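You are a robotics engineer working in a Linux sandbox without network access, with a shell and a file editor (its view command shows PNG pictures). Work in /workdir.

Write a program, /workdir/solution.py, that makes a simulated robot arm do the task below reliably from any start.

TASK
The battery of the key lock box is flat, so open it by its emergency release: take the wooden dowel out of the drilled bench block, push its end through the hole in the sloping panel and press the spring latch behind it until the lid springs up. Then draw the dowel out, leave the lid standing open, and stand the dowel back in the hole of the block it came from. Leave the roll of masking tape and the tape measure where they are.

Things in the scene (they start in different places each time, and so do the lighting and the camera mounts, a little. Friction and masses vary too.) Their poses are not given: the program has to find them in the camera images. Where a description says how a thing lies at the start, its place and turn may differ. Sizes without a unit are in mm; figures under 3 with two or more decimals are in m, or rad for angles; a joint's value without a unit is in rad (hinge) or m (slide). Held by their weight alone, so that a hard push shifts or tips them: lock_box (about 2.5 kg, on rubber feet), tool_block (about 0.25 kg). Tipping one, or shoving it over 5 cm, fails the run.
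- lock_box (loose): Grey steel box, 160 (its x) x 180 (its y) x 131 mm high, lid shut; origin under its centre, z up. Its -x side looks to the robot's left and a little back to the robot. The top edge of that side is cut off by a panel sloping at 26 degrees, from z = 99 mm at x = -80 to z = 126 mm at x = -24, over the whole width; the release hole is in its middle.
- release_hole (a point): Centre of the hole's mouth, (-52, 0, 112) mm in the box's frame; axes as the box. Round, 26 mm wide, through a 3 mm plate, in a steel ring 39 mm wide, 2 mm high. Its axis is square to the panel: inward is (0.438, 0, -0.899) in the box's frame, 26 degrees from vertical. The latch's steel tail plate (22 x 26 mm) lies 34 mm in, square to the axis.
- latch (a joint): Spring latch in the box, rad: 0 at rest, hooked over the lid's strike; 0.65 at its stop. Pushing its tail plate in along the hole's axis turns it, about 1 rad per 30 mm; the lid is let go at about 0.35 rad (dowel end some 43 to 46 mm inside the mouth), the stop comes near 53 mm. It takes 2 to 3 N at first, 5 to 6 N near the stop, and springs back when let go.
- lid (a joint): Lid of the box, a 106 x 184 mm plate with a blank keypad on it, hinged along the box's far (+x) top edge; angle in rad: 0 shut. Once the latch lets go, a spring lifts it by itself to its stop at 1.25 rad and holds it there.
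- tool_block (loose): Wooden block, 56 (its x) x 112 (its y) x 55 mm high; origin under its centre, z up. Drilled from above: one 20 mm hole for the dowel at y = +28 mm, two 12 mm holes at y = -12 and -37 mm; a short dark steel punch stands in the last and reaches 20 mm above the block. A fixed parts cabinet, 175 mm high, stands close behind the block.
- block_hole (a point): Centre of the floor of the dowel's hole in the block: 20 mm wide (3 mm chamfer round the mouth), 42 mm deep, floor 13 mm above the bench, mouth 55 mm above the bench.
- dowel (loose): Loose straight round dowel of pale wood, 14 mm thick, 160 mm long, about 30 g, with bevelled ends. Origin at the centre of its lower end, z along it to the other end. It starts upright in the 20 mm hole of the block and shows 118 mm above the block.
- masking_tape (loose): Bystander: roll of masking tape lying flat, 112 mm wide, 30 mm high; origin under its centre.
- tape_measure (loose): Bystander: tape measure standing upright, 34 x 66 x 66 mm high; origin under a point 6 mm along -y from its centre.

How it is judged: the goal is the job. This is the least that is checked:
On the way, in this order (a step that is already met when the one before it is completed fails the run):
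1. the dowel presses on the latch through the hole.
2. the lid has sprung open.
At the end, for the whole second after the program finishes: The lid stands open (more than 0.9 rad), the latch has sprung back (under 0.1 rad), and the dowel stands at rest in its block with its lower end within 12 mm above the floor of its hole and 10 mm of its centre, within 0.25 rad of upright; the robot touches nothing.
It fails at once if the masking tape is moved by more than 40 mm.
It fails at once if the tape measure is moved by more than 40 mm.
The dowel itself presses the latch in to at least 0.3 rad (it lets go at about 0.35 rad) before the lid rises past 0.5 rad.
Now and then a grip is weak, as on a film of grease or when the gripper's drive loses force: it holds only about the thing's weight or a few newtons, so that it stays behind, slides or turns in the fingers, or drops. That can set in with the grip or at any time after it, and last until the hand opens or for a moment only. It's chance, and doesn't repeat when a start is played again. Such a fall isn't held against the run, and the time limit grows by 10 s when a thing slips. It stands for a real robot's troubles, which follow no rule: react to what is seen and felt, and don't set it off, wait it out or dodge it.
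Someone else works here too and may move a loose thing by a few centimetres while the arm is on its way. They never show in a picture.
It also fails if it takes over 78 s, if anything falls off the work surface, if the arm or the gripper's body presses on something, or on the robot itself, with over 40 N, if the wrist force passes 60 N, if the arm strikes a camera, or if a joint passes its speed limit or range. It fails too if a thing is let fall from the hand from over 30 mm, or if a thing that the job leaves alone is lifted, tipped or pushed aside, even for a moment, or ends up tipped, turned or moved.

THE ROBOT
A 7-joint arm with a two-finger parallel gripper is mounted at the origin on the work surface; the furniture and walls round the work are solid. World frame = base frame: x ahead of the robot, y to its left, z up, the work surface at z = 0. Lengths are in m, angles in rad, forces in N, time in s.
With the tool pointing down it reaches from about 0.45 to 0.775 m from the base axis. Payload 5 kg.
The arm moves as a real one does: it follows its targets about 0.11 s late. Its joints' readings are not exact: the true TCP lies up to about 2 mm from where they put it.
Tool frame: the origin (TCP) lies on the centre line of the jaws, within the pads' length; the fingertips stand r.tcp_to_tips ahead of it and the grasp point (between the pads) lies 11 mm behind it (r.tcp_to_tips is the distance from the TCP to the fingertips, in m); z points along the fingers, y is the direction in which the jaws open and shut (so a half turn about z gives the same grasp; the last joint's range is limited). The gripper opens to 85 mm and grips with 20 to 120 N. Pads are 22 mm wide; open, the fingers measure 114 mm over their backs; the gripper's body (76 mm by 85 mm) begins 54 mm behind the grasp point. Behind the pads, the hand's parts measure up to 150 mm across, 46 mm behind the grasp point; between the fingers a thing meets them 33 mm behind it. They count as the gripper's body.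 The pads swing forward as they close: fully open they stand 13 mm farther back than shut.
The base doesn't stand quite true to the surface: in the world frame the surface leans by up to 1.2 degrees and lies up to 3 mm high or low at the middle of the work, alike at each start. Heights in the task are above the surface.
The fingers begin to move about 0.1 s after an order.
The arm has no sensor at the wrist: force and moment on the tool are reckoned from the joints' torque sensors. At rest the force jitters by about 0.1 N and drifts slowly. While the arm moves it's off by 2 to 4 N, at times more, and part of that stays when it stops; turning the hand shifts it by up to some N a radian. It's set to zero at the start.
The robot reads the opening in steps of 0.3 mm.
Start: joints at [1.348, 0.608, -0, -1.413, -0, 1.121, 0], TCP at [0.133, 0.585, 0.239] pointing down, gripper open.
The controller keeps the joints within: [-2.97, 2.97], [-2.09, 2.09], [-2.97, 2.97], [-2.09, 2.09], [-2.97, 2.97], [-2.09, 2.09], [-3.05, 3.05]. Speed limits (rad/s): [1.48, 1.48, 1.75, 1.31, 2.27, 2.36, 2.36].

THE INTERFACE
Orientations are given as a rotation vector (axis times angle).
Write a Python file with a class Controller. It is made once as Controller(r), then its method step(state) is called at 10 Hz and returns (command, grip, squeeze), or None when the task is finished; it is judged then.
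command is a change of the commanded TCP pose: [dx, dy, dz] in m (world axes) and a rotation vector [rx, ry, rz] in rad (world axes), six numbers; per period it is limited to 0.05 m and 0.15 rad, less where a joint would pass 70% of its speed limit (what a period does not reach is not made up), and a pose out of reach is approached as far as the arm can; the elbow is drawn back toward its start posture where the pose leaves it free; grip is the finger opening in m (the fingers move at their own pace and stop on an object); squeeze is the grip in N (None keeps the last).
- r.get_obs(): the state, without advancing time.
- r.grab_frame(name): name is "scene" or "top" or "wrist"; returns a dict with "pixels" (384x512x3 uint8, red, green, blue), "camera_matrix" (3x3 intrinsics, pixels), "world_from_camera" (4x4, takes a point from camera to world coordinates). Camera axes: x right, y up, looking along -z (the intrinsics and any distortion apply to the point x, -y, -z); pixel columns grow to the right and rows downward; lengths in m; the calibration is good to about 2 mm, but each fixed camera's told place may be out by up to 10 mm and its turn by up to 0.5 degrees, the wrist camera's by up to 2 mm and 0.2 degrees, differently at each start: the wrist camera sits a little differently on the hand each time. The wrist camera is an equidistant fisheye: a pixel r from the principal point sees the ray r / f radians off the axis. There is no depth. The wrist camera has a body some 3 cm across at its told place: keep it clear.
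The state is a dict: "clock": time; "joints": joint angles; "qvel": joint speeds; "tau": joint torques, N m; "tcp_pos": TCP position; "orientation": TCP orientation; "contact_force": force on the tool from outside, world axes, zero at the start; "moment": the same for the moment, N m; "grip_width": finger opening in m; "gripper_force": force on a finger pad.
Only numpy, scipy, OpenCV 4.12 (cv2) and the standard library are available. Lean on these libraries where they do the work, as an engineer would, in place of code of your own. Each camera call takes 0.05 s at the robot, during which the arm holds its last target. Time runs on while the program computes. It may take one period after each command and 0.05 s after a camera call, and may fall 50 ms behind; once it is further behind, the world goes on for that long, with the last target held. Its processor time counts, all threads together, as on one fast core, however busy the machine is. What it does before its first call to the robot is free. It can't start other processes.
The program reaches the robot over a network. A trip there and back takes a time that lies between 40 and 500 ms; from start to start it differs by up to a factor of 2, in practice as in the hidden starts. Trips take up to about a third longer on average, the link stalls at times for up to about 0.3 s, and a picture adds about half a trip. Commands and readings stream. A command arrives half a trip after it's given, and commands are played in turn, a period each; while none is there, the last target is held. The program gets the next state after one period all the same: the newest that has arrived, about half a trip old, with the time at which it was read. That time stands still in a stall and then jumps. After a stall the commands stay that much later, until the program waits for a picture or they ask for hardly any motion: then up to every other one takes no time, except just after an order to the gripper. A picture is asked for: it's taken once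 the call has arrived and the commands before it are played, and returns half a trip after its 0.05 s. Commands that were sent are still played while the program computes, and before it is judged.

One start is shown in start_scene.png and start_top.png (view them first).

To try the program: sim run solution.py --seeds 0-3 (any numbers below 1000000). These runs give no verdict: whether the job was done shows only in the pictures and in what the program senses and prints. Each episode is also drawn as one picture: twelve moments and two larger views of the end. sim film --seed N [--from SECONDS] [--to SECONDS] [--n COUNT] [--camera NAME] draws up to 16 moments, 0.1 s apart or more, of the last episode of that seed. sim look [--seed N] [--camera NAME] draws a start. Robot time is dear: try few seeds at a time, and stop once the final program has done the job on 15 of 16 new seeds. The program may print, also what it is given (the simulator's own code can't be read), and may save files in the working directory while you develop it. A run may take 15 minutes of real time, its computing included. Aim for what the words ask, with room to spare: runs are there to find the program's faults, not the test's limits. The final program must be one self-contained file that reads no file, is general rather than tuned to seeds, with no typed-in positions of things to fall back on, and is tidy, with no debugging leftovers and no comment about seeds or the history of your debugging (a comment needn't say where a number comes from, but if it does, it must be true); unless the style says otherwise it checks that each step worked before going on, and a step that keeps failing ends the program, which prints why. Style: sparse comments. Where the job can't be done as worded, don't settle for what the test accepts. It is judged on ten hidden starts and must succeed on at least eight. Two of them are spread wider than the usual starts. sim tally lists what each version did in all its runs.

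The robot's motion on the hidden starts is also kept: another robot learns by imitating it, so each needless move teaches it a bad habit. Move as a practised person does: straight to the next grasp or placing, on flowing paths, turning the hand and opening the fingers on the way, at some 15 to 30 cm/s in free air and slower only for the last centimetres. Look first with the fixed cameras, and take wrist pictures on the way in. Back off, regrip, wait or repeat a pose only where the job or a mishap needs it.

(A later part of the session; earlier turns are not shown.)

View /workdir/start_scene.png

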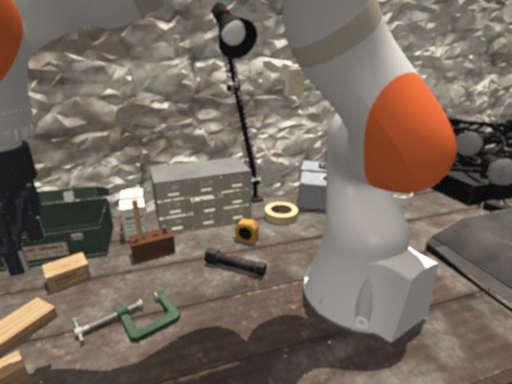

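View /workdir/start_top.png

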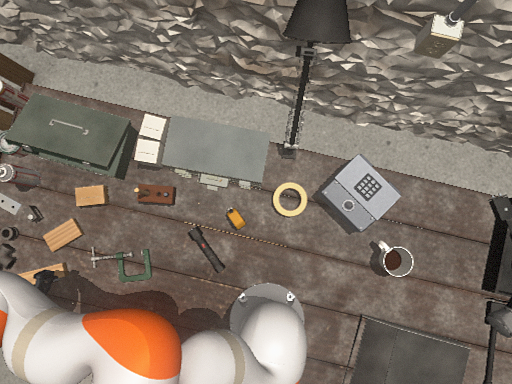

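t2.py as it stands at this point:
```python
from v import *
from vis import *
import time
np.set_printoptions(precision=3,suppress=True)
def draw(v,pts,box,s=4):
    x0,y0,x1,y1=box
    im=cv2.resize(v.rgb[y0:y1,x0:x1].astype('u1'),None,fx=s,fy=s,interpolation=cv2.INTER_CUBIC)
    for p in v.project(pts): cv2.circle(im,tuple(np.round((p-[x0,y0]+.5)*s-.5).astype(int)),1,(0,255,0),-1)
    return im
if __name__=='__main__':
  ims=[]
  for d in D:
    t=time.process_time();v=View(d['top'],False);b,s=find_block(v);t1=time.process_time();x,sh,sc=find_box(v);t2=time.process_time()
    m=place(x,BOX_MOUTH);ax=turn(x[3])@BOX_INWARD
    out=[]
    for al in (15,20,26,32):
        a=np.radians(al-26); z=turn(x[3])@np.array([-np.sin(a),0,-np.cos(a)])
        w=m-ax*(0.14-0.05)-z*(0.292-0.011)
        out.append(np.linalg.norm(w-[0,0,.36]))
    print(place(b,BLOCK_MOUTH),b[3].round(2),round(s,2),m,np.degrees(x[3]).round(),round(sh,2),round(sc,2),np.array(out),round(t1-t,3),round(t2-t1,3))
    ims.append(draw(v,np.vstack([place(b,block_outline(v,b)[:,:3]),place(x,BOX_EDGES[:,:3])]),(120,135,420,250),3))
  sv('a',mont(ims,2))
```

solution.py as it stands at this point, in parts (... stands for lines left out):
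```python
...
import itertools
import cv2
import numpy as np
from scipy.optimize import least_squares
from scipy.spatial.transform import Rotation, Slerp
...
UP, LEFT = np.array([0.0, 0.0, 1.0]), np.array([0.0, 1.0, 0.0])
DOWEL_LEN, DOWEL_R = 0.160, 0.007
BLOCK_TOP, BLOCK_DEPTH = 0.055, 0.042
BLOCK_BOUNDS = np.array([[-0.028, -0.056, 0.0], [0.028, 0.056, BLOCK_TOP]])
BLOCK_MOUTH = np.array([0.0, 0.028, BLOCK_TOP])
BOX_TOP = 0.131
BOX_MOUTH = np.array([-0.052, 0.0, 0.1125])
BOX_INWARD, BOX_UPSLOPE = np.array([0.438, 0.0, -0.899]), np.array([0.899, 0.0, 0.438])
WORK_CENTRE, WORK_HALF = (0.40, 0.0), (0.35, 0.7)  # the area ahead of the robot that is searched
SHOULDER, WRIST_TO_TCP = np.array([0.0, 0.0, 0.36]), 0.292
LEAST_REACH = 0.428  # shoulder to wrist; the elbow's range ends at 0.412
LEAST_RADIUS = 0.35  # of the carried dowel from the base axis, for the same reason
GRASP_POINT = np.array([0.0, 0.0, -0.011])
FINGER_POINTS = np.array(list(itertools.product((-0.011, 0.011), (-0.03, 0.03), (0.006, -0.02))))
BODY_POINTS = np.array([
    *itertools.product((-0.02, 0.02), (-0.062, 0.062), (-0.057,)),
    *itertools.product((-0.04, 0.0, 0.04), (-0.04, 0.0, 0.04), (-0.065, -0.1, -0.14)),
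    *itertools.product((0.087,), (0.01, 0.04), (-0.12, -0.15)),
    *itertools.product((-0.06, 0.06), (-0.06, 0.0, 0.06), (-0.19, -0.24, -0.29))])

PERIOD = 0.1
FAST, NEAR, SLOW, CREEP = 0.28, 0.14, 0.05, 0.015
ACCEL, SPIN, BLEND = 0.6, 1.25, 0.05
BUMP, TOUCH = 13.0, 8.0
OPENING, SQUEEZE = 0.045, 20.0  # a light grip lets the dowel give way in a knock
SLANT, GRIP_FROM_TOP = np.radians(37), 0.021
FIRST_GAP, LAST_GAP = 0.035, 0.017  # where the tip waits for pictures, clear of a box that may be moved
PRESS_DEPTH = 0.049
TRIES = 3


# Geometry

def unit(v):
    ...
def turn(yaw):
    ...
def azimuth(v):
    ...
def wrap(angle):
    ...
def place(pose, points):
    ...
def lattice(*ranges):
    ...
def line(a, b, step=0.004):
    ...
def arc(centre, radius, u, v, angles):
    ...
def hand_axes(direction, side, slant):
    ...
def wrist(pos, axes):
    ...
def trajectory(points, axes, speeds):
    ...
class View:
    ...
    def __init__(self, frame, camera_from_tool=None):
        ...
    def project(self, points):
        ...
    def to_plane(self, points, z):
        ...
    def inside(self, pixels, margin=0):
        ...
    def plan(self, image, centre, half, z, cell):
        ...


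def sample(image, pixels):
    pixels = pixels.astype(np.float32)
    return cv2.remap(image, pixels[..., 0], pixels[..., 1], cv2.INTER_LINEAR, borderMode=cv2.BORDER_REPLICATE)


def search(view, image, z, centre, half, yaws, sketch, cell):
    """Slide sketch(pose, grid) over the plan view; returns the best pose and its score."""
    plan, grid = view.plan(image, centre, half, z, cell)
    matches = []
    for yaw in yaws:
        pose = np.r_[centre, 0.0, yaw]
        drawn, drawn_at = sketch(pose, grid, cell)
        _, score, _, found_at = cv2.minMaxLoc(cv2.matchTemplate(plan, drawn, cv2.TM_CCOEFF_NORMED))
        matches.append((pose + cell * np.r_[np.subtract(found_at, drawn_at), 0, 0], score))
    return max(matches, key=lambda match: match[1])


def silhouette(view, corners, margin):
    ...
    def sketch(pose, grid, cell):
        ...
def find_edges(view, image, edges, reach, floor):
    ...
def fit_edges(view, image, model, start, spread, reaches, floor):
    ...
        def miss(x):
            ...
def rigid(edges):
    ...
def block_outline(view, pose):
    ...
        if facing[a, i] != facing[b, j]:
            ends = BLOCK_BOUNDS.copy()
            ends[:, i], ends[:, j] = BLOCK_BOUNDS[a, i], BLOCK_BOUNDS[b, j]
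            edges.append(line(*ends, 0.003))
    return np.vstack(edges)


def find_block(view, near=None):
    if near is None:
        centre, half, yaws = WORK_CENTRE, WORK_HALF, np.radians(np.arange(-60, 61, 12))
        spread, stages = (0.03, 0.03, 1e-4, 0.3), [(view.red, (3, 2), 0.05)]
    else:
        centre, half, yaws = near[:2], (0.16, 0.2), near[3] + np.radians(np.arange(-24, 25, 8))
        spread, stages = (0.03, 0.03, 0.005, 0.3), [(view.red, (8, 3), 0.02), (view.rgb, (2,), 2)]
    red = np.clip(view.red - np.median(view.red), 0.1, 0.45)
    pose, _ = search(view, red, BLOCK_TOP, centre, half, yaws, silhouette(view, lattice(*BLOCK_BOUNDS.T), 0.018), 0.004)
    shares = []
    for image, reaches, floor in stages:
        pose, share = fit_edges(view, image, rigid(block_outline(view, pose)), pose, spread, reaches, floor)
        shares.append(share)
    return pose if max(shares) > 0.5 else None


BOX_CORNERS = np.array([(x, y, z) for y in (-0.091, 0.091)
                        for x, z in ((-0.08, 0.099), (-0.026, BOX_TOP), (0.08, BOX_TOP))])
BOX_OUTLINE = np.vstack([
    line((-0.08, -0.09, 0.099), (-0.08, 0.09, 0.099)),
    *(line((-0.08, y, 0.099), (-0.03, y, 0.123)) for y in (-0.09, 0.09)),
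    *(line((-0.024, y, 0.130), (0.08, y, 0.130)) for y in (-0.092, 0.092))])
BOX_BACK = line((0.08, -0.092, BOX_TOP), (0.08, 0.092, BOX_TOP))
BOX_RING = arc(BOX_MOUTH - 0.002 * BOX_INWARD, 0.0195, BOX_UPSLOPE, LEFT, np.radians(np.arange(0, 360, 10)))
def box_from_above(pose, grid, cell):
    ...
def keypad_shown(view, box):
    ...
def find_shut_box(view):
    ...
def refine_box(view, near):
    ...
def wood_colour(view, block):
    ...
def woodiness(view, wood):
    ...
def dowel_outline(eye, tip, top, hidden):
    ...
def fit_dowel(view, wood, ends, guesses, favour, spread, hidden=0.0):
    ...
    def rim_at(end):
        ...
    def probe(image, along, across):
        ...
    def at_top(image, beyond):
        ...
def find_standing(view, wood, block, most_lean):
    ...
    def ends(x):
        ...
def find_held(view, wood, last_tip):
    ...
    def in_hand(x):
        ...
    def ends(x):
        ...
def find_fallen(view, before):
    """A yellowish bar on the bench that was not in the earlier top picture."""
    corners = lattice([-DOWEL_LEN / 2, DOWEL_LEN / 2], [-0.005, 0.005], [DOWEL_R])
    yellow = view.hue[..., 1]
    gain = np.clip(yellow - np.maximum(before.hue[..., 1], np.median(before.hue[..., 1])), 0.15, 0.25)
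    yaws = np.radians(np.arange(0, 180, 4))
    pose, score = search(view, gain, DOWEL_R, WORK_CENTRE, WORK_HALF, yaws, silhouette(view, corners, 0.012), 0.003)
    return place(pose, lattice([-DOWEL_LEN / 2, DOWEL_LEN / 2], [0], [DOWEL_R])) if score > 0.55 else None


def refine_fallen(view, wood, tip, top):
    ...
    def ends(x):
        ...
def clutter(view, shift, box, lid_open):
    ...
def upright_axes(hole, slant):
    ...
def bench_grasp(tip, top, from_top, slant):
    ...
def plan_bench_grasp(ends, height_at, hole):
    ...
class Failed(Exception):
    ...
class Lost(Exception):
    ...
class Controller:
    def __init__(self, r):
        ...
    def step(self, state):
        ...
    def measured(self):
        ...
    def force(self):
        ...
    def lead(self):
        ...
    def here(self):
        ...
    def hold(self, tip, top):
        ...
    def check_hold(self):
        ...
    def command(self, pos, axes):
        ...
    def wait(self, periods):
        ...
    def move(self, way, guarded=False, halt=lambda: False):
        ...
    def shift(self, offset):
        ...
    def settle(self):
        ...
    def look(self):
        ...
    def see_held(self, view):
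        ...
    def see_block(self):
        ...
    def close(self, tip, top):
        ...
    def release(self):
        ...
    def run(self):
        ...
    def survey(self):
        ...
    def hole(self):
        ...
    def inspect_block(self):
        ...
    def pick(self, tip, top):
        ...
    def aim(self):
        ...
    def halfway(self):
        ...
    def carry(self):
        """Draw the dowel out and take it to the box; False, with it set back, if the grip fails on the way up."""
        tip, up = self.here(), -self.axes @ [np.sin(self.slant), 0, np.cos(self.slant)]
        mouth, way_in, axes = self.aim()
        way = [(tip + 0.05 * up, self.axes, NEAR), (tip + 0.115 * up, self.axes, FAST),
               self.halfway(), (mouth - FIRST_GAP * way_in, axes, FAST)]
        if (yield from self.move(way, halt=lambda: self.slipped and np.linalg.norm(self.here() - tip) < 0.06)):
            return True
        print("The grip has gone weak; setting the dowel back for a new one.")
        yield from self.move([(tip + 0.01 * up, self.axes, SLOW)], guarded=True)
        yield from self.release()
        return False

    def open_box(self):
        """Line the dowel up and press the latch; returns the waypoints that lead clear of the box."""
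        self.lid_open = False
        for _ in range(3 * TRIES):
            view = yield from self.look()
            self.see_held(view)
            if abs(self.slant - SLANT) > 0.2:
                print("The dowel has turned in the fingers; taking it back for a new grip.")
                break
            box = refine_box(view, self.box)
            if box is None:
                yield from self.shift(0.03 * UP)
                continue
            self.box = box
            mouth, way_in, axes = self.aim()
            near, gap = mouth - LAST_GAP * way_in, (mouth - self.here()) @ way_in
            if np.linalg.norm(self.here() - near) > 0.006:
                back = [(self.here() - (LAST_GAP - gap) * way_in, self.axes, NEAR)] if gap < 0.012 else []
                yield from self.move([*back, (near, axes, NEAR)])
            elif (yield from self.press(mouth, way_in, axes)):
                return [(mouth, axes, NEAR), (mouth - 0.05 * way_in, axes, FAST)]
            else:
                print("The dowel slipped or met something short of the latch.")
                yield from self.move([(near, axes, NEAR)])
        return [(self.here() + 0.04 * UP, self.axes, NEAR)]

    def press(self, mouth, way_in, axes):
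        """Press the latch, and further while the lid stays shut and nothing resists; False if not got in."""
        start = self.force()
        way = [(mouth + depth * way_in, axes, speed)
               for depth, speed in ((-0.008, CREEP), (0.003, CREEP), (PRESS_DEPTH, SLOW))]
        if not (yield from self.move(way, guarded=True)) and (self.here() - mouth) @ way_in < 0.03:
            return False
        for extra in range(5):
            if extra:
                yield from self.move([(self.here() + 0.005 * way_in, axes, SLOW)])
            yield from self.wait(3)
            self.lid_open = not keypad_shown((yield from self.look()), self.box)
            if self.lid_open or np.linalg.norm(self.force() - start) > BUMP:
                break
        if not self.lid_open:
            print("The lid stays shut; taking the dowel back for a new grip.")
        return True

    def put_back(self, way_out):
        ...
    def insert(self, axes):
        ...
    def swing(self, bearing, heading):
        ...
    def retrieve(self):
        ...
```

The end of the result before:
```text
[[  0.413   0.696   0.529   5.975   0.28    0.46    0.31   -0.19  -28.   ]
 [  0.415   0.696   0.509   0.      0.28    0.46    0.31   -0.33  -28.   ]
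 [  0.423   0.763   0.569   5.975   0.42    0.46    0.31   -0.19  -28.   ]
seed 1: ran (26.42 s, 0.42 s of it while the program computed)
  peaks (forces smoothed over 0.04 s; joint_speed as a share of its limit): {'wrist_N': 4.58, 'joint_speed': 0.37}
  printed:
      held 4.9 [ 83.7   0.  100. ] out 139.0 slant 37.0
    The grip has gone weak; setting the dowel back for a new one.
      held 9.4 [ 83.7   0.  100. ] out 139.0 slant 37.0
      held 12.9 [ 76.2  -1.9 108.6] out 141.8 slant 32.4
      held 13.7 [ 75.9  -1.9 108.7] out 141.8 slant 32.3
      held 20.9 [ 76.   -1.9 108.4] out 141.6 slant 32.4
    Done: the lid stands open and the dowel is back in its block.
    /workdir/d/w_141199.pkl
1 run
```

```bash
cd /workdir; grep -n "DBG\|pickle\|seed" solution.py; awk 'length>120' solution.py; sim run solution.py --seeds 100-115
```

```text
seed 100: ran (2.64 s, 0.21 s of it while the program computed)
  peaks (forces smoothed over 0.04 s; joint_speed as a share of its limit): {'wrist_N': 0.04, 'joint_speed': 0.0}
  printed:
    Stopped: the top camera does not show the block and the shut box
seed 101: ran (21.21 s, 0.7 s of it while the program computed)
  peaks (forces smoothed over 0.04 s; joint_speed as a share of its limit): {'wrist_N': 4.8, 'joint_speed': 0.49}
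  printed:
    Done: the lid stands open and the dowel is back in its block.
seed 102: ran (24.16 s, 0.71 s of it while the program computed)
  peaks (forces smoothed over 0.04 s; joint_speed as a share of its limit): {'wrist_N': 41.0, 'joint_speed': 0.46}; upsets: ['lock_box was moved 26 mm at 10.1 s']
  printed:
    The dowel slipped or met something short of the latch.
    Done: the lid stands open and the dowel is back in its block.
seed 103: ran (24.44 s, 0.72 s of it while the program computed)
  peaks (forces smoothed over 0.04 s; joint_speed as a share of its limit): {'wrist_N': 46.96, 'joint_speed': 0.55}; upsets: ['lock_box was moved 18 mm at 9.7 s']
  printed:
    The dowel slipped or met something short of the latch.
    Done: the lid stands open and the dowel is back in its block.
seed 104: ran (21.28 s, 0.68 s of it while the program computed)
  peaks (forces smoothed over 0.04 s; joint_speed as a share of its limit): {'wrist_N': 4.78, 'joint_speed': 0.39}
  printed:
    Done: the lid stands open and the dowel is back in its block.
seed 105: ran (21.11 s, 0.24 s of it while the program computed)
  peaks (forces smoothed over 0.04 s; joint_speed as a share of its limit): {'wrist_N': 4.87, 'joint_speed': 0.43}
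  printed:
    Done: the lid stands open and the dowel is back in its block.
seed 106: ran (23.29 s, 1.72 s of it while the program computed)
  peaks (forces smoothed over 0.04 s; joint_speed as a share of its limit): {'wrist_N': 4.72, 'joint_speed': 0.48}
  printed:
    Done: the lid stands open and the dowel is back in its block.
seed 107: ran (21.38 s, 0.42 s of it while the program computed)
  peaks (forces smoothed over 0.04 s; joint_speed as a share of its limit): {'wrist_N': 4.83, 'joint_speed': 0.48}
  printed:
    Done: the lid stands open and the dowel is back in its block.
seed 108: ran (25.76 s, 0.46 s of it while the program computed)
  peaks (forces smoothed over 0.04 s; joint_speed as a share of its limit): {'wrist_N': 46.76, 'joint_speed': 0.46}; upsets: ['lock_box was moved 27 mm at 10.1 s']
  printed:
    The dowel slipped or met something short of the latch.
    Done: the lid stands open and the dowel is back in its block.
seed 109: ran (10.93 s, 0.16 s of it while the program computed)
  peaks (forces smoothed over 0.04 s; joint_speed as a share of its limit): {'wrist_N': 1.73, 'joint_speed': 0.7}
  printed:
    No firm grip on the dowel.
    No firm grip on the dowel.
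    Stopped: the dowel is neither in the block nor to be seen on the bench
seed 110: ran (21.12 s, 0.47 s of it while the program computed)
  peaks (forces smoothed over 0.04 s; joint_speed as a share of its limit): {'wrist_N': 4.55, 'joint_speed': 0.51}
  printed:
    Done: the lid stands open and the dowel is back in its block.
seed 111: ran (28.61 s, 0.57 s of it while the program computed)
  peaks (forces smoothed over 0.04 s; joint_speed as a share of its limit): {'wrist_N': 4.84, 'joint_speed': 0.51}
  printed:
    The grip has gone weak; setting the dowel back for a new one.
    The grip has gone weak; setting the dowel back for a new one.
    Done: the lid stands open and the dowel is back in its block.
seed 112: ran (21.57 s, 0.72 s of it while the program computed)
  peaks (forces smoothed over 0.04 s; joint_speed as a share of its limit): {'wrist_N': 4.75, 'joint_speed': 0.37}
  printed:
    Done: the lid stands open and the dowel is back in its block.
seed 113: ran (21.75 s, 0.38 s of it while the program computed)
  peaks (forces smoothed over 0.04 s; joint_speed as a share of its limit): {'wrist_N': 4.78, 'joint_speed': 0.49}
  printed:
    Done: the lid stands open and the dowel is back in its block.
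seed 114: ran (22.45 s, 0.58 s of it while the program computed)
  peaks (forces smoothed over 0.04 s; joint_speed as a share of its limit): {'wrist_N': 4.69, 'joint_speed': 0.5}
  printed:
    Done: the lid stands open and the dowel is back in its block.
seed 115: ran (20.48 s, 0.11 s of it while the program computed)
  peaks (forces smoothed over 0.04 s; joint_speed as a share of its limit): {'wrist_N': 4.83, 'joint_speed': 0.46}
  printed:
    Done: the lid stands open and the dowel is back in its block.
seed 101 drawn, picture: /workdir/pics/film_80_101.png
seed 102 drawn, picture: /workdir/pics/film_80_102.png
seed 103 drawn, picture: /workdir/pics/film_80_103.png
seed 104 drawn, picture: /workdir/pics/film_80_104.png
seed 105 drawn, picture: /workdir/pics/film_80_105.png
seed 106 drawn, picture: /workdir/pics/film_80_106.png
seed 107 drawn, picture: /workdir/pics/film_80_107.png
seed 108 drawn, picture: /workdir/pics/film_80_108.png
seed 109 drawn, picture: /workdir/pics/film_80_109.png
seed 110 drawn, picture: /workdir/pics/film_80_110.png
seed 111 drawn, picture: /workdir/pics/film_80_111.png
seed 112 drawn, picture: /workdir/pics/film_80_112.png
seed 113 drawn, picture: /workdir/pics/film_80_113.png
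seed 114 drawn, picture: /workdir/pics/film_80_114.png
seed 115 drawn, picture: /workdir/pics/film_80_115.png
16 run
```

```bash
cd /workdir; sim film --seed 109 --from 2.4 --to 10.8 --n 16 --camera wrist; sim film --seed 102 --from 9.6 --to 11.1 --n 8 --camera wrist; sim look --seed 100 --camera top; (cat solution.py dev.py; echo "TAG='z'") > probe.py; sim run probe.py --seeds 100,109,108 | grep -v drawn
```

```text
picture: /workdir/pics/part_4_109.png
picture: /workdir/pics/part_5_102.png
picture: /workdir/pics/look_4.png
seed 100: ran (2.53 s, 0.1 s of it while the program computed)
  peaks (forces smoothed over 0.04 s; joint_speed as a share of its limit): {'wrist_N': 0.04, 'joint_speed': 0.0}
  printed:
    Stopped: the top camera does not show the block and the shut box
    /workdir/d/z_142838.pkl
seed 109: ran (11.64 s, 0.15 s of it while the program computed)
  peaks (forces smoothed over 0.04 s; joint_speed as a share of its limit): {'wrist_N': 1.78, 'joint_speed': 0.7}
  printed:
    No firm grip on the dowel.
    No firm grip on the dowel.
    Stopped: the dowel is neither in the block nor to be seen on the bench
    /workdir/d/z_140957.pkl
seed 108: ran (25.84 s, 0.56 s of it while the program computed)
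  peaks (forces smoothed over 0.04 s; joint_speed as a share of its limit): {'wrist_N': 46.47, 'joint_speed': 0.49}; upsets: ['lock_box was moved 27 mm at 10.0 s']
  printed:
      held 4.3 [ 83.7   0.  100. ] out 139.0 slant 37.0
      held 8.0 [83.2 -0.2 99.4] out 138.3 slant 37.0
      held 8.9 [83.2 -0.1 99.5] out 138.4 slant 37.0
    The dowel slipped or met something short of the latch.
      held 11.8 [76.5 -0.3 93.4] out 129.4 slant 36.4
      held 12.8 [76.5 -0.3 93.9] out 129.8 slant 36.2
      held 20.1 [76.6 -0.3 93.9] out 129.9 slant 36.2
    Done: the lid stands open and the dowel is back in its block.
    /workdir/d/z_141931.pkl
3 run
```

View /workdir/pics/part_4_109.png

```bash
cd /workdir; cat > t21.py <<'E'
import pickle
from solution import *
import solution as S
from t2 import draw
np.set_printoptions(precision=3,suppress=True,linewidth=200)
of=S.fit_edges
def fe(*a):
    r=of(*a);print('   fit',r);return r
S.fit_edges=fe
A=[]
log,fr,_=pickle.load(open('d/z_142838.pkl','rb'));v=View(fr[1][1]);print(find_block(v),find_shut_box(v));A.append(fr[1][1]['pixels'])
log,fr,_=pickle.load(open('d/z_140957.pkl','rb'));v=View(fr[1][1]);b=find_block(v);print(b,find_shut_box(v))
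A.append(draw(v,place(b,block_outline(v,b)[:,:3]),(0,0,512,384),1))
for f in fr[2:]:
  if f[0]=='wrist':
    v=View(f[1],f[3]['camera_from_tool']);b=find_block(v,f[3]['block']);print(b);A.append(draw(v,place(b,block_outline(v,b)[:,:3]),(0,0,512,384),1))
A+=[np.dstack([np.clip(v.red*400,0,255)]*3).astype('u1')]*(6-len(A))
cv2.imwrite('pics/a.png',np.vstack([np.hstack(A[:3]),np.hstack(A[3:6])])[...,::-1])
log,fr,_=pickle.load(open('d/z_141931.pkl','rb'))
b0=fr[5][3]['box'];b1=fr[6][3]['box'];tip=fr[5][3]['tip'];print((b1-b0)[:3]@turn(b0[3]))
for st,*_ in log:
    if 8.9<st['clock']<11.4:
        q=(st['tcp_pos']+Rotation.from_rotvec(st['orientation']).apply(tip)-place(b0,BOX_MOUTH))@turn(b0[3]);print('%.2f %.1f'%(st['clock'],-q@BOX_INWARD*1e3),st['contact_force'].round(0))
E
python3 t21.py
```

View /workdir/pics/a.png

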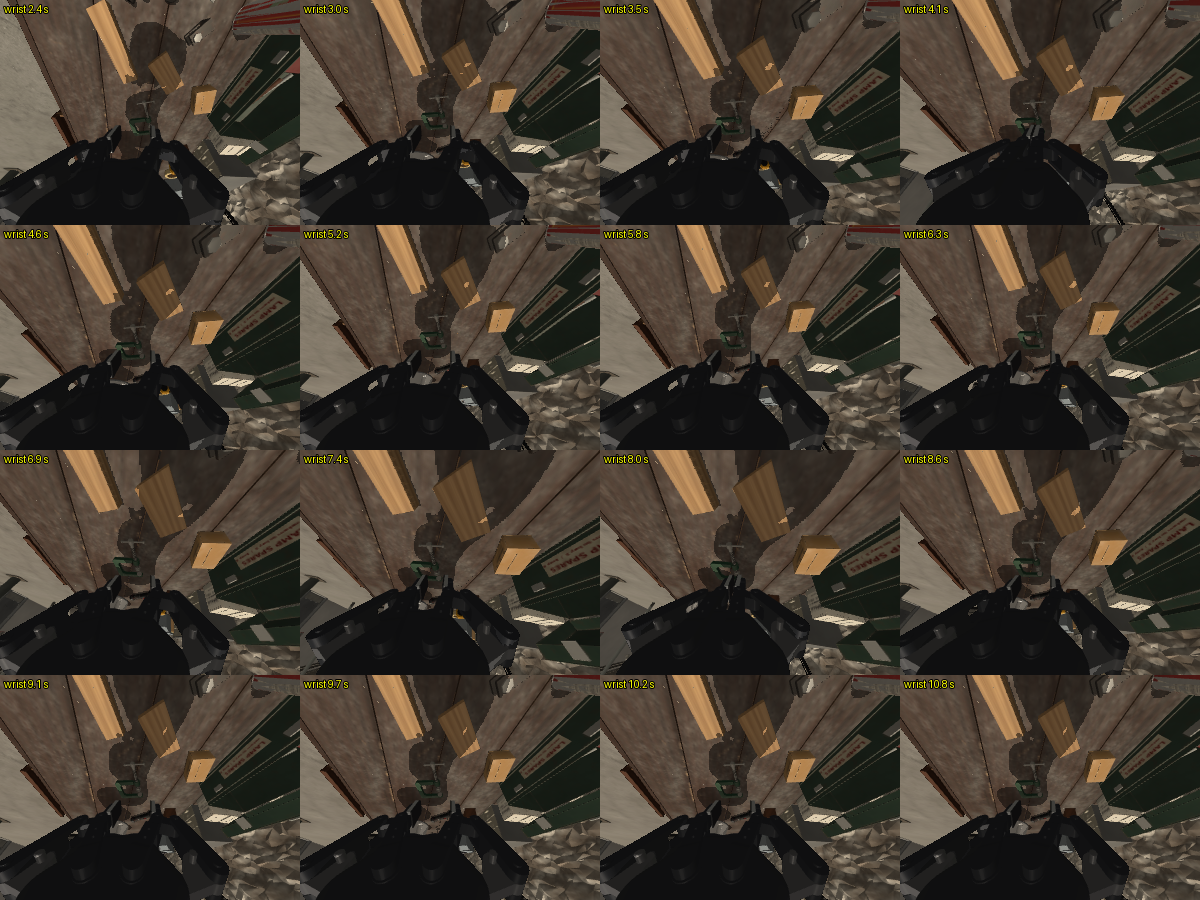

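```text
   fit (array([ 0.294,  0.628, -0.   ,  0.539]), np.float64(0.3150684931506849))
   fit (array([ 0.391, -0.317,  0.   , -1.134]), np.float64(1.0))
None [ 0.391 -0.317  0.    -1.134]
   fit (array([ 0.288,  0.633, -0.   ,  0.526]), np.float64(0.5958904109589042))
   fit (array([ 0.385, -0.301,  0.   , -1.013]), np.float64(0.9171597633136095))
[ 0.288  0.633 -0.     0.526] [ 0.385 -0.301  0.    -1.013]
   fit (array([0.296, 0.659, 0.006, 0.519]), np.float64(0.5821917808219178))
   fit (array([0.297, 0.657, 0.001, 0.521]), np.float64(0.678082191780822))
[0.297 0.657 0.001 0.521]
   fit (array([ 0.291,  0.675, -0.001,  0.515]), np.float64(0.7032967032967034))
   fit (array([ 0.291,  0.673, -0.005,  0.518]), np.float64(0.8586956521739131))
[ 0.291  0.673 -0.005  0.518]
   fit (array([0.391, 0.578, 0.   , 0.132]), np.float64(0.02054794520547945))
   fit (array([ 0.393,  0.578, -0.002,  0.136]), np.float64(0.4863013698630137))
None
Traceback (most recent call last):
  File "/workdir/t21.py", line 16, in <module>
    v=View(f[1],f[3]['camera_from_tool']);b=find_block(v,f[3]['block']);print(b);A.append(draw(v,place(b,block_outline(v,b)[:,:3]),(0,0,512,384),1))
                                                                                                         ~~~~~~~~~~~~~^^^^^
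  File "/workdir/solution.py", line 240, in block_outline
    eye = (view.origin - pose[:3]) @ turn(pose[3])
                         ~~~~^^^^
TypeError: 'NoneType' object is not subscriptable
```

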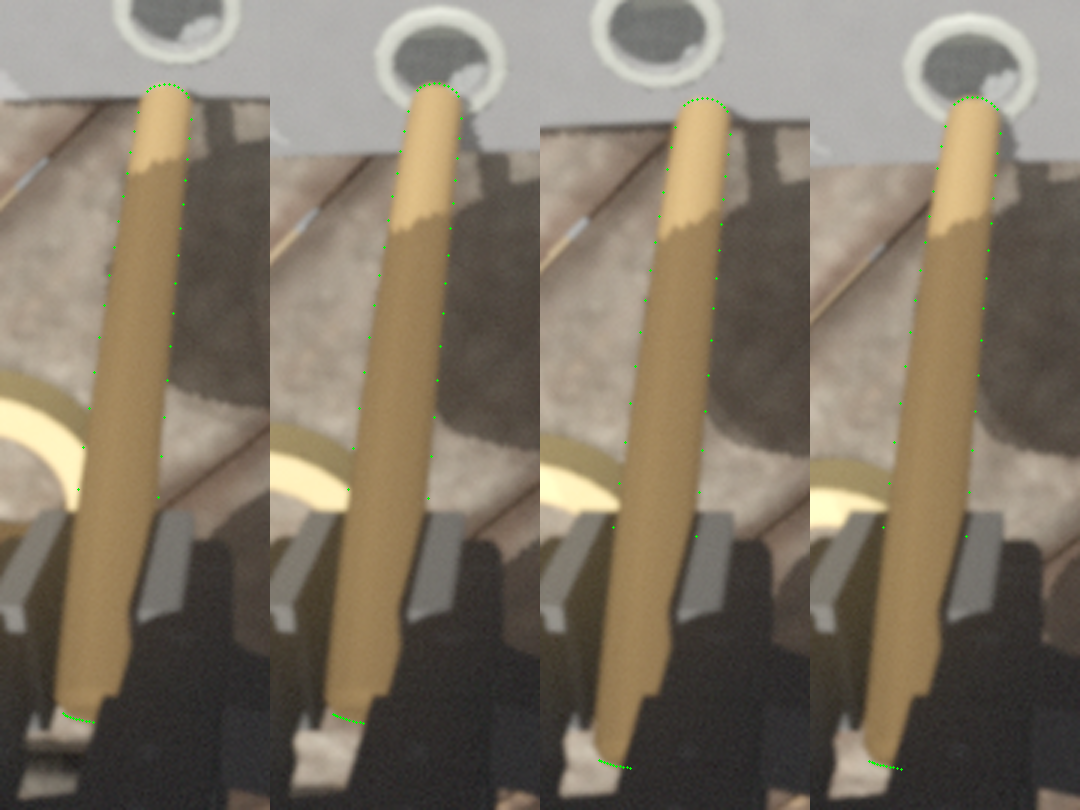

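```bash
cd /workdir; cat > t22.py <<'E'
import pickle,glob
from solution import *
np.set_printoptions(precision=3,suppress=True,linewidth=200)
def lev(v,P): return np.median(sample(v.red,v.project(P)[None]))-np.median(v.red)
T=[];W=[];Pl=[];seen=set()
for n in sorted(glob.glob('d/[abefgz]_*')):
    log,fr,_=pickle.load(open(n,'rb'))
    v=View(fr[1][1]);Pl.append(lev(v,lattice(np.linspace(.275,.305,4),np.linspace(.62,.67,4),[.03])))
    if len(fr)<7 or '140957' in n: continue
    g=lattice([-.02,.02],np.linspace(-.04,.04,5),[.055])
    T.append(lev(v,place(fr[2][3]['block'],g)));W.append(lev(View(fr[2][1],fr[2][3]['camera_from_tool']),place(fr[3][3]['block'],g)))
for k,a in (('top block',T),('top pale',Pl),('wrist block',W)): print(k,np.percentile(a,[0,10,50,90,100]))
log,fr,_=pickle.load(open('d/z_141931.pkl','rb'))
b0=fr[5][3]['box'];b1=fr[6][3]['box'];tip=fr[5][3]['tip'];print((b1-b0)[:3]@turn(b0[3]))
for st,*_ in log:
    if 8.9<st['clock']<11.4:
        q=(st['tcp_pos']+Rotation.from_rotvec(st['orientation']).apply(tip)-place(b0,BOX_MOUTH))@turn(b0[3]);print('%.2f %.1f'%(st['clock'],-q@BOX_INWARD*1e3),st['contact_force'].round(0))
E
python3 t22.py
```

View /workdir/pics/part_5_102.png

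```text
top block [0.335 0.361 0.409 0.441 0.479]
top pale [0.146 0.174 0.185 0.198 0.199]
wrist block [0.236 0.292 0.329 0.373 0.388]
[ 0.01  -0.024 -0.001]
9.05 16.6 [-0. -4. -0.]
9.13 16.6 [-0. -4. -0.]
9.25 16.5 [-0. -4. -0.]
9.35 15.8 [-0. -3. -1.]
9.42 15.0 [-0. -4. -1.]
9.53 13.3 [-0. -3. -0.]
9.57 12.8 [-0. -3. -1.]
9.75 10.1 [-1. -2. -2.]
9.84 8.7 [-0. -3. -2.]
9.94 7.2 [ 1. -3. -2.]
10.03 5.9 [ 2. -3. -2.]
10.15 4.1 [ 3. -4. -1.]
10.24 2.8 [ 2. -4. -2.]
10.32 1.7 [ 2. -4. -1.]
10.45 -0.3 [ 2. -4. -1.]
10.56 -1.9 [ 1. -4. -1.]
10.65 -3.3 [ 1. -4. -1.]
10.76 -4.9 [ 1. -4. -1.]
10.85 -5.7 [-9. 11. 38.]
10.96 -8.6 [-10.  14.  41.]
11.04 -12.3 [-9. 13. 40.]
11.14 -17.2 [-9. 13. 37.]
11.22 -16.8 [ 3. -3. -5.]
11.34 -3.8 [ 1. -3. -1.]
```

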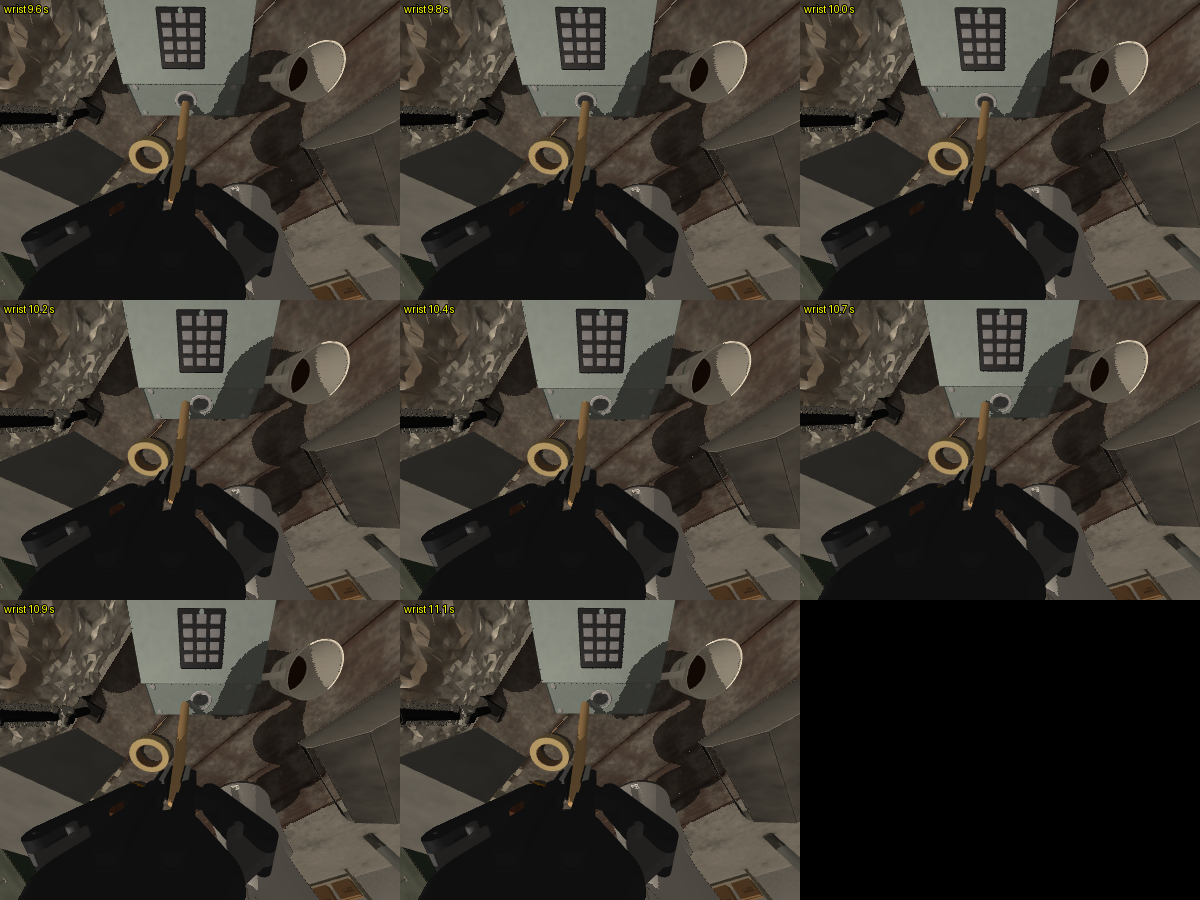

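```bash
cd /workdir; python3 - <<'E'
s=open('solution.py').read()
def rep(a,b):
    global s
    assert s.count(a)==1,a
    s=s.replace(a,b)
rep('''def search(view, image, z, centre, half, yaws, sketch, cell):
    """Slide sketch(pose, grid) over the plan view; returns the best pose and its score."""
''','''def search(view, image, z, centre, half, yaws, sketch, cell, mask=False):
    """Slide sketch(pose, grid, cell) over the plan view; returns the best pose and its score.

    A mask (0 to 1) has to match the sketch in level, any other image only in pattern."""
''')
rep('''        _, score, _, found_at = cv2.minMaxLoc(cv2.matchTemplate(plan, drawn, cv2.TM_CCOEFF_NORMED))
''','''        if mask:
            scores = 1 - cv2.matchTemplate(plan, drawn, cv2.TM_SQDIFF) / drawn.sum()
        else:
            scores = cv2.matchTemplate(plan, drawn, cv2.TM_CCOEFF_NORMED)
        _, score, _, found_at = cv2.minMaxLoc(scores)
''')
i=s.index("def find_block(");j=s.index("BOX_CORNERS =")
s=s[:i]+'''def find_block(view, near=None):
    """Anywhere in the top picture, or close to an earlier pose in a wrist picture, whose colours are paler."""
    if near is None:
        centre, half, yaws = WORK_CENTRE, WORK_HALF, np.radians(np.arange(-60, 61, 12))
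        redder, spread, stages = 0.21, (0.03, 0.03, 1e-4, 0.3), [(view.red, (3, 2), 0.05)]
    else:
        centre, half, yaws = near[:2], (0.16, 0.2), near[3] + np.radians(np.arange(-24, 25, 8))
        redder, spread, stages = 0.12, (0.03, 0.03, 0.005, 0.3), [(view.red, (8, 3), 0.02), (view.rgb, (2,), 2)]
    red = np.clip((view.red - np.median(view.red) - redder) / 0.08, 0, 1)
    sketch = silhouette(view, lattice(*BLOCK_BOUNDS.T), 0.018)
    pose, score = search(view, red, BLOCK_TOP, centre, half, yaws, sketch, 0.004, mask=True)
    shares = []
    for image, reaches, floor in stages:
        pose, share = fit_edges(view, image, rigid(block_outline(view, pose)), pose, spread, reaches, floor)
        shares.append(share)
    return pose if score > 0.25 and max(shares) > 0.5 else None


'''+s[j:]
rep('''    yellow = view.hue[..., 1]
    gain = np.clip(yellow - np.maximum(before.hue[..., 1], np.median(before.hue[..., 1])), 0.15, 0.25)
    yaws = np.radians(np.arange(0, 180, 4))
    pose, score = search(view, gain, DOWEL_R, WORK_CENTRE, WORK_HALF, yaws, silhouette(view, corners, 0.012), 0.003)
''','''    gain = view.hue[..., 1] - np.maximum(before.hue[..., 1], np.median(before.hue[..., 1]))
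    yaws, sketch = np.radians(np.arange(0, 180, 4)), silhouette(view, corners, 0.012)
    pose, score = search(view, np.clip(gain / 0.08 - 1, 0, 1), DOWEL_R, WORK_CENTRE, WORK_HALF, yaws, sketch, 0.003,
                         mask=True)
''')
rep("if score > 0.55 else None","if score > 0.3 else None")
rep("FIRST_GAP, LAST_GAP = 0.035, 0.017  # where the tip waits for pictures, clear of a box that may be moved\n",
    "SAFE_GAP, CREEP_GAP = 0.025, 0.014  # from the release hole; a box that is moved may come 15 mm closer\n")
rep("FIRST_GAP * way_in","SAFE_GAP * way_in")
i=s.index("            near, gap = mouth");j=s.index("        for extra in range(5):")
s=s[:i]+'''            gap = (mouth - self.here()) @ way_in
            if gap < 0.005 and np.linalg.norm(self.here() + gap * way_in - mouth) < 0.004:
                if (yield from self.press(mouth, way_in, axes)):
                    return [(mouth, axes, NEAR), (mouth - 0.05 * way_in, axes, FAST)]
            else:
                if gap < CREEP_GAP - 0.002:
                    yield from self.shift((gap - CREEP_GAP - 0.004) * way_in)
                way = [(mouth - CREEP_GAP * way_in, axes, NEAR), (mouth, axes, CREEP)]
                if (yield from self.move(way, guarded=True)):
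                    continue
            print("The dowel slipped or met something short of the latch.")
            yield from self.move([(mouth - SAFE_GAP * way_in, axes, NEAR)])
        return [(self.here() + 0.04 * UP, self.axes, NEAR)]

    def press(self, mouth, way_in, axes):
        """Press the latch, and further while the lid stays shut and nothing resists; False if not got in."""
        start = self.force()
        way = [(mouth + depth * way_in, axes, SLOW) for depth in (0.015, PRESS_DEPTH)]
        if not (yield from self.move(way, guarded=True)) and (self.here() - mouth) @ way_in < 0.03:
            return False
'''+s[j:]
rep('''"""Line the dowel up and press the latch; returns the waypoints that lead clear of the box."""''','''"""Bring the tip to the hole, see that it is there, and press; returns the way clear of the box."""''')
open('solution.py','w').write(s)
E
cat > t23.py <<'E'
import pickle,glob
from solution import *
import solution as S
np.set_printoptions(precision=3,suppress=True,linewidth=200)
os_=S.search;sc=[]
def se(*a,**k):
    r=os_(*a,**k);sc.append(r[1]);return r
S.search=se
T=[];W=[];E=[];F=[]
for n in sorted(glob.glob('d/p*')):
    b=find_block(View(pickle.load(open(n,'rb'))['top']));T.append(sc[-1]);assert b is not None
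for n in sorted(glob.glob('d/[abcefgzxyw]_*')):
    log,fr,_=pickle.load(open(n,'rb'));v0=View(fr[1][1]);b=find_block(v0);T.append(sc[-1])
    if n.startswith('d/z'): print(n,b,sc[-1])
    if '142838' in n or '140957' in n: continue
    E.append(np.abs(b-fr[2][3]['block']).max())
    for f,g in zip(fr[2:],fr[3:]):
        if f[0]=='wrist' and f[3]['pos'][1]>.15:
            b=find_block(View(f[1],f[3]['camera_from_tool']),f[3]['block']);W.append(sc[-1]);E.append(np.abs(b-g[3]['block'])[:3].max())
    tops=[f for f in fr if f[0]=='top']
    if len(tops)>1:
        e=find_fallen(View(tops[1][1]),v0)
        if e is not None: print(n,e.ravel(),round(sc[-1],2))
        else: F.append(sc[-1])
for k,a in (('top',T),('wrist',W),('diff',E),('nofall',F)): print(k,len(a),np.percentile(a,[0,10,50,90,100]))
E
python3 t23.py
```

```text
d/a_144520.pkl [ 0.35  -0.446  0.007  0.492 -0.37   0.007] 0.31
d/b_141129.pkl [ 0.327 -0.429  0.007  0.473 -0.363  0.007] 0.31
d/b_141177.pkl [ 0.369 -0.458  0.007  0.485 -0.346  0.007] 0.31
d/b_143774.pkl [ 0.35  -0.389  0.007  0.492 -0.313  0.007] 0.31
d/b_144164.pkl [ 0.329 -0.398  0.007  0.471 -0.322  0.007] 0.31
d/b_144307.pkl [ 0.341 -0.455  0.007  0.483 -0.379  0.007] 0.31
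d/e_144277.pkl [ 0.365 -0.459  0.007  0.501 -0.375  0.007] 0.31
d/f_142466.pkl [ 0.338 -0.435  0.007  0.474 -0.351  0.007] 0.3
d/f_143100.pkl [ 0.363 -0.444  0.007  0.485 -0.342  0.007] 0.31
d/f_144031.pkl [ 0.371 -0.41   0.007  0.513 -0.334  0.007] 0.3
d/f_144891.pkl [ 0.335 -0.438  0.007  0.471 -0.354  0.007] 0.31
d/g_144277.pkl [ 0.371 -0.456  0.007  0.507 -0.372  0.007] 0.31
d/g_144891.pkl [ 0.335 -0.438  0.007  0.471 -0.354  0.007] 0.31
d/x_141177.pkl [ 0.309 -0.227  0.007  0.179 -0.133  0.007] 0.8
d/x_143248.pkl [ 0.189 -0.052  0.007  0.239  0.1    0.007] 0.86
d/x_143774.pkl [ 0.353 -0.18   0.007  0.273 -0.042  0.007] 0.83
d/x_144164.pkl [0.232 0.148 0.007 0.388 0.182 0.007] 0.68
d/y_141177.pkl [ 0.294 -0.188  0.007  0.152 -0.112  0.007] 0.83
d/y_145105.pkl [0.472 0.003 0.007 0.322 0.057 0.007] 0.82
d/z_140957.pkl [ 0.386  0.188 -0.    -0.016] 0.7947195768356323
d/z_141931.pkl [ 0.347  0.315 -0.     0.176] 0.8337832093238831
d/z_142838.pkl [ 0.374  0.224 -0.     0.18 ] 0.7768508195877075
top 50 [0.751 0.768 0.8   0.827 0.855]
wrist 116 [0.663 0.709 0.791 0.849 0.903]
diff 156 [0.    0.    0.    0.    0.007]
nofall 20 [0.208 0.246 0.276 0.295 0.3  ]
```

```bash
cd /workdir; sed -i 's/if score > 0.3 else None/if score > 0.5 else None/; s/score > 0.25 and max/score > 0.4 and max/' solution.py; (cat solution.py dev.py; echo "TAG='k'") > probe.py; sim run probe.py --seeds 100,102,108,109,111,27 | grep -v drawn
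```

```text
seed 100: ran (20.39 s, 0.44 s of it while the program computed)
  peaks (forces smoothed over 0.04 s; joint_speed as a share of its limit): {'wrist_N': 4.74, 'joint_speed': 0.4}
  printed:
      held 4.4 [ 83.7   0.  100. ] out 139.0 slant 37.0
      held 8.0 [83.6 -0.2 99.3] out 138.4 slant 37.2
      held 9.5 [84.1 -0.2 98.9] out 138.4 slant 37.4
      held 15.1 [83.8 -0.2 99.3] out 138.5 slant 37.3
    Done: the lid stands open and the dowel is back in its block.
    /workdir/d/k_142838.pkl
seed 102: ran (23.26 s, 0.41 s of it while the program computed)
  peaks (forces smoothed over 0.04 s; joint_speed as a share of its limit): {'wrist_N': 42.21, 'joint_speed': 0.47}; upsets: ['lock_box was moved 26 mm at 9.5 s']
  printed:
      held 4.3 [ 83.7  -0.  100. ] out 139.0 slant 37.0
      held 7.9 [ 82.8  -0.3 100.6] out 139.0 slant 36.7
      held 9.5 [ 83.6  -0.2 100.1] out 139.0 slant 37.0
    The dowel slipped or met something short of the latch.
      held 10.6 [78.8 -0.4 95.3] out 132.3 slant 36.6
      held 12.6 [79.2 -0.3 95. ] out 132.3 slant 36.9
      held 18.0 [79.2 -0.3 95.3] out 132.6 slant 36.8
    Done: the lid stands open and the dowel is back in its block.
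    /workdir/d/k_144014.pkl
seed 108: ran (23.43 s, 0.28 s of it while the program computed)
  peaks (forces smoothed over 0.04 s; joint_speed as a share of its limit): {'wrist_N': 4.71, 'joint_speed': 0.46}; upsets: ['lock_box was moved 27 mm at 9.3 s']
  printed:
      held 4.3 [ 83.7   0.  100. ] out 139.0 slant 37.0
      held 8.1 [ 83.8  -0.2 101.4] out 140.2 slant 36.8
      held 9.8 [ 8.390e+01 -1.000e-01  1.013e+02] out 140.2 slant 36.8
      held 12.0 [ 8.390e+01 -1.000e-01  1.013e+02] out 140.2 slant 36.8
      held 17.9 [ 84.   -0.2 101.9] out 140.7 slant 36.6
    Done: the lid stands open and the dowel is back in its block.
    /workdir/d/k_141931.pkl
seed 109: ran (21.14 s, 0.59 s of it while the program computed)
  peaks (forces smoothed over 0.04 s; joint_speed as a share of its limit): {'wrist_N': 4.8, 'joint_speed': 0.38}
  printed:
      held 4.3 [ 83.7  -0.  100. ] out 139.0 slant 37.0
      held 8.0 [82.8  1.7 98.7] out 137.5 slant 37.0
    The dowel slipped or met something short of the latch.
      held 9.1 [ 77.    2.  104.3] out 138.7 slant 33.7
      held 10.6 [ 77.    1.9 105. ] out 139.2 slant 33.6
      held 16.1 [ 77.4   1.8 104.6] out 139.1 slant 33.7
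    Done: the lid stands open and the dowel is back in its block.
    /workdir/d/k_140957.pkl
seed 111: ran (21.04 s, 0.37 s of it while the program computed)
  peaks (forces smoothed over 0.04 s; joint_speed as a share of its limit): {'wrist_N': 4.78, 'joint_speed': 0.51}
  printed:
      held 4.3 [ 83.7  -0.  100. ] out 139.0 slant 37.0
      held 8.1 [82.6  0.3 99.7] out 138.2 slant 36.7
      held 9.8 [83.1  0.3 99.4] out 138.2 slant 37.0
      held 15.6 [83.1  0.  99.7] out 138.5 slant 36.9
    Done: the lid stands open and the dowel is back in its block.
    /workdir/d/k_140966.pkl
seed 27: ran (21.13 s, 0.33 s of it while the program computed)
  peaks (forces smoothed over 0.04 s; joint_speed as a share of its limit): {'wrist_N': 4.79, 'joint_speed': 0.5}; upsets: ['lock_box was moved 32 mm at 7.6 s']
  printed:
      held 4.0 [ 83.7  -0.  100. ] out 139.0 slant 37.0
      held 8.0 [ 82.7   0.9 100. ] out 138.4 slant 36.7
      held 9.9 [83.   0.9 99.5] out 138.2 slant 36.9
      held 15.7 [82.8  0.9 99.5] out 138.1 slant 36.8
    Done: the lid stands open and the dowel is back in its block.
    /workdir/d/k_144891.pkl
6 run
```

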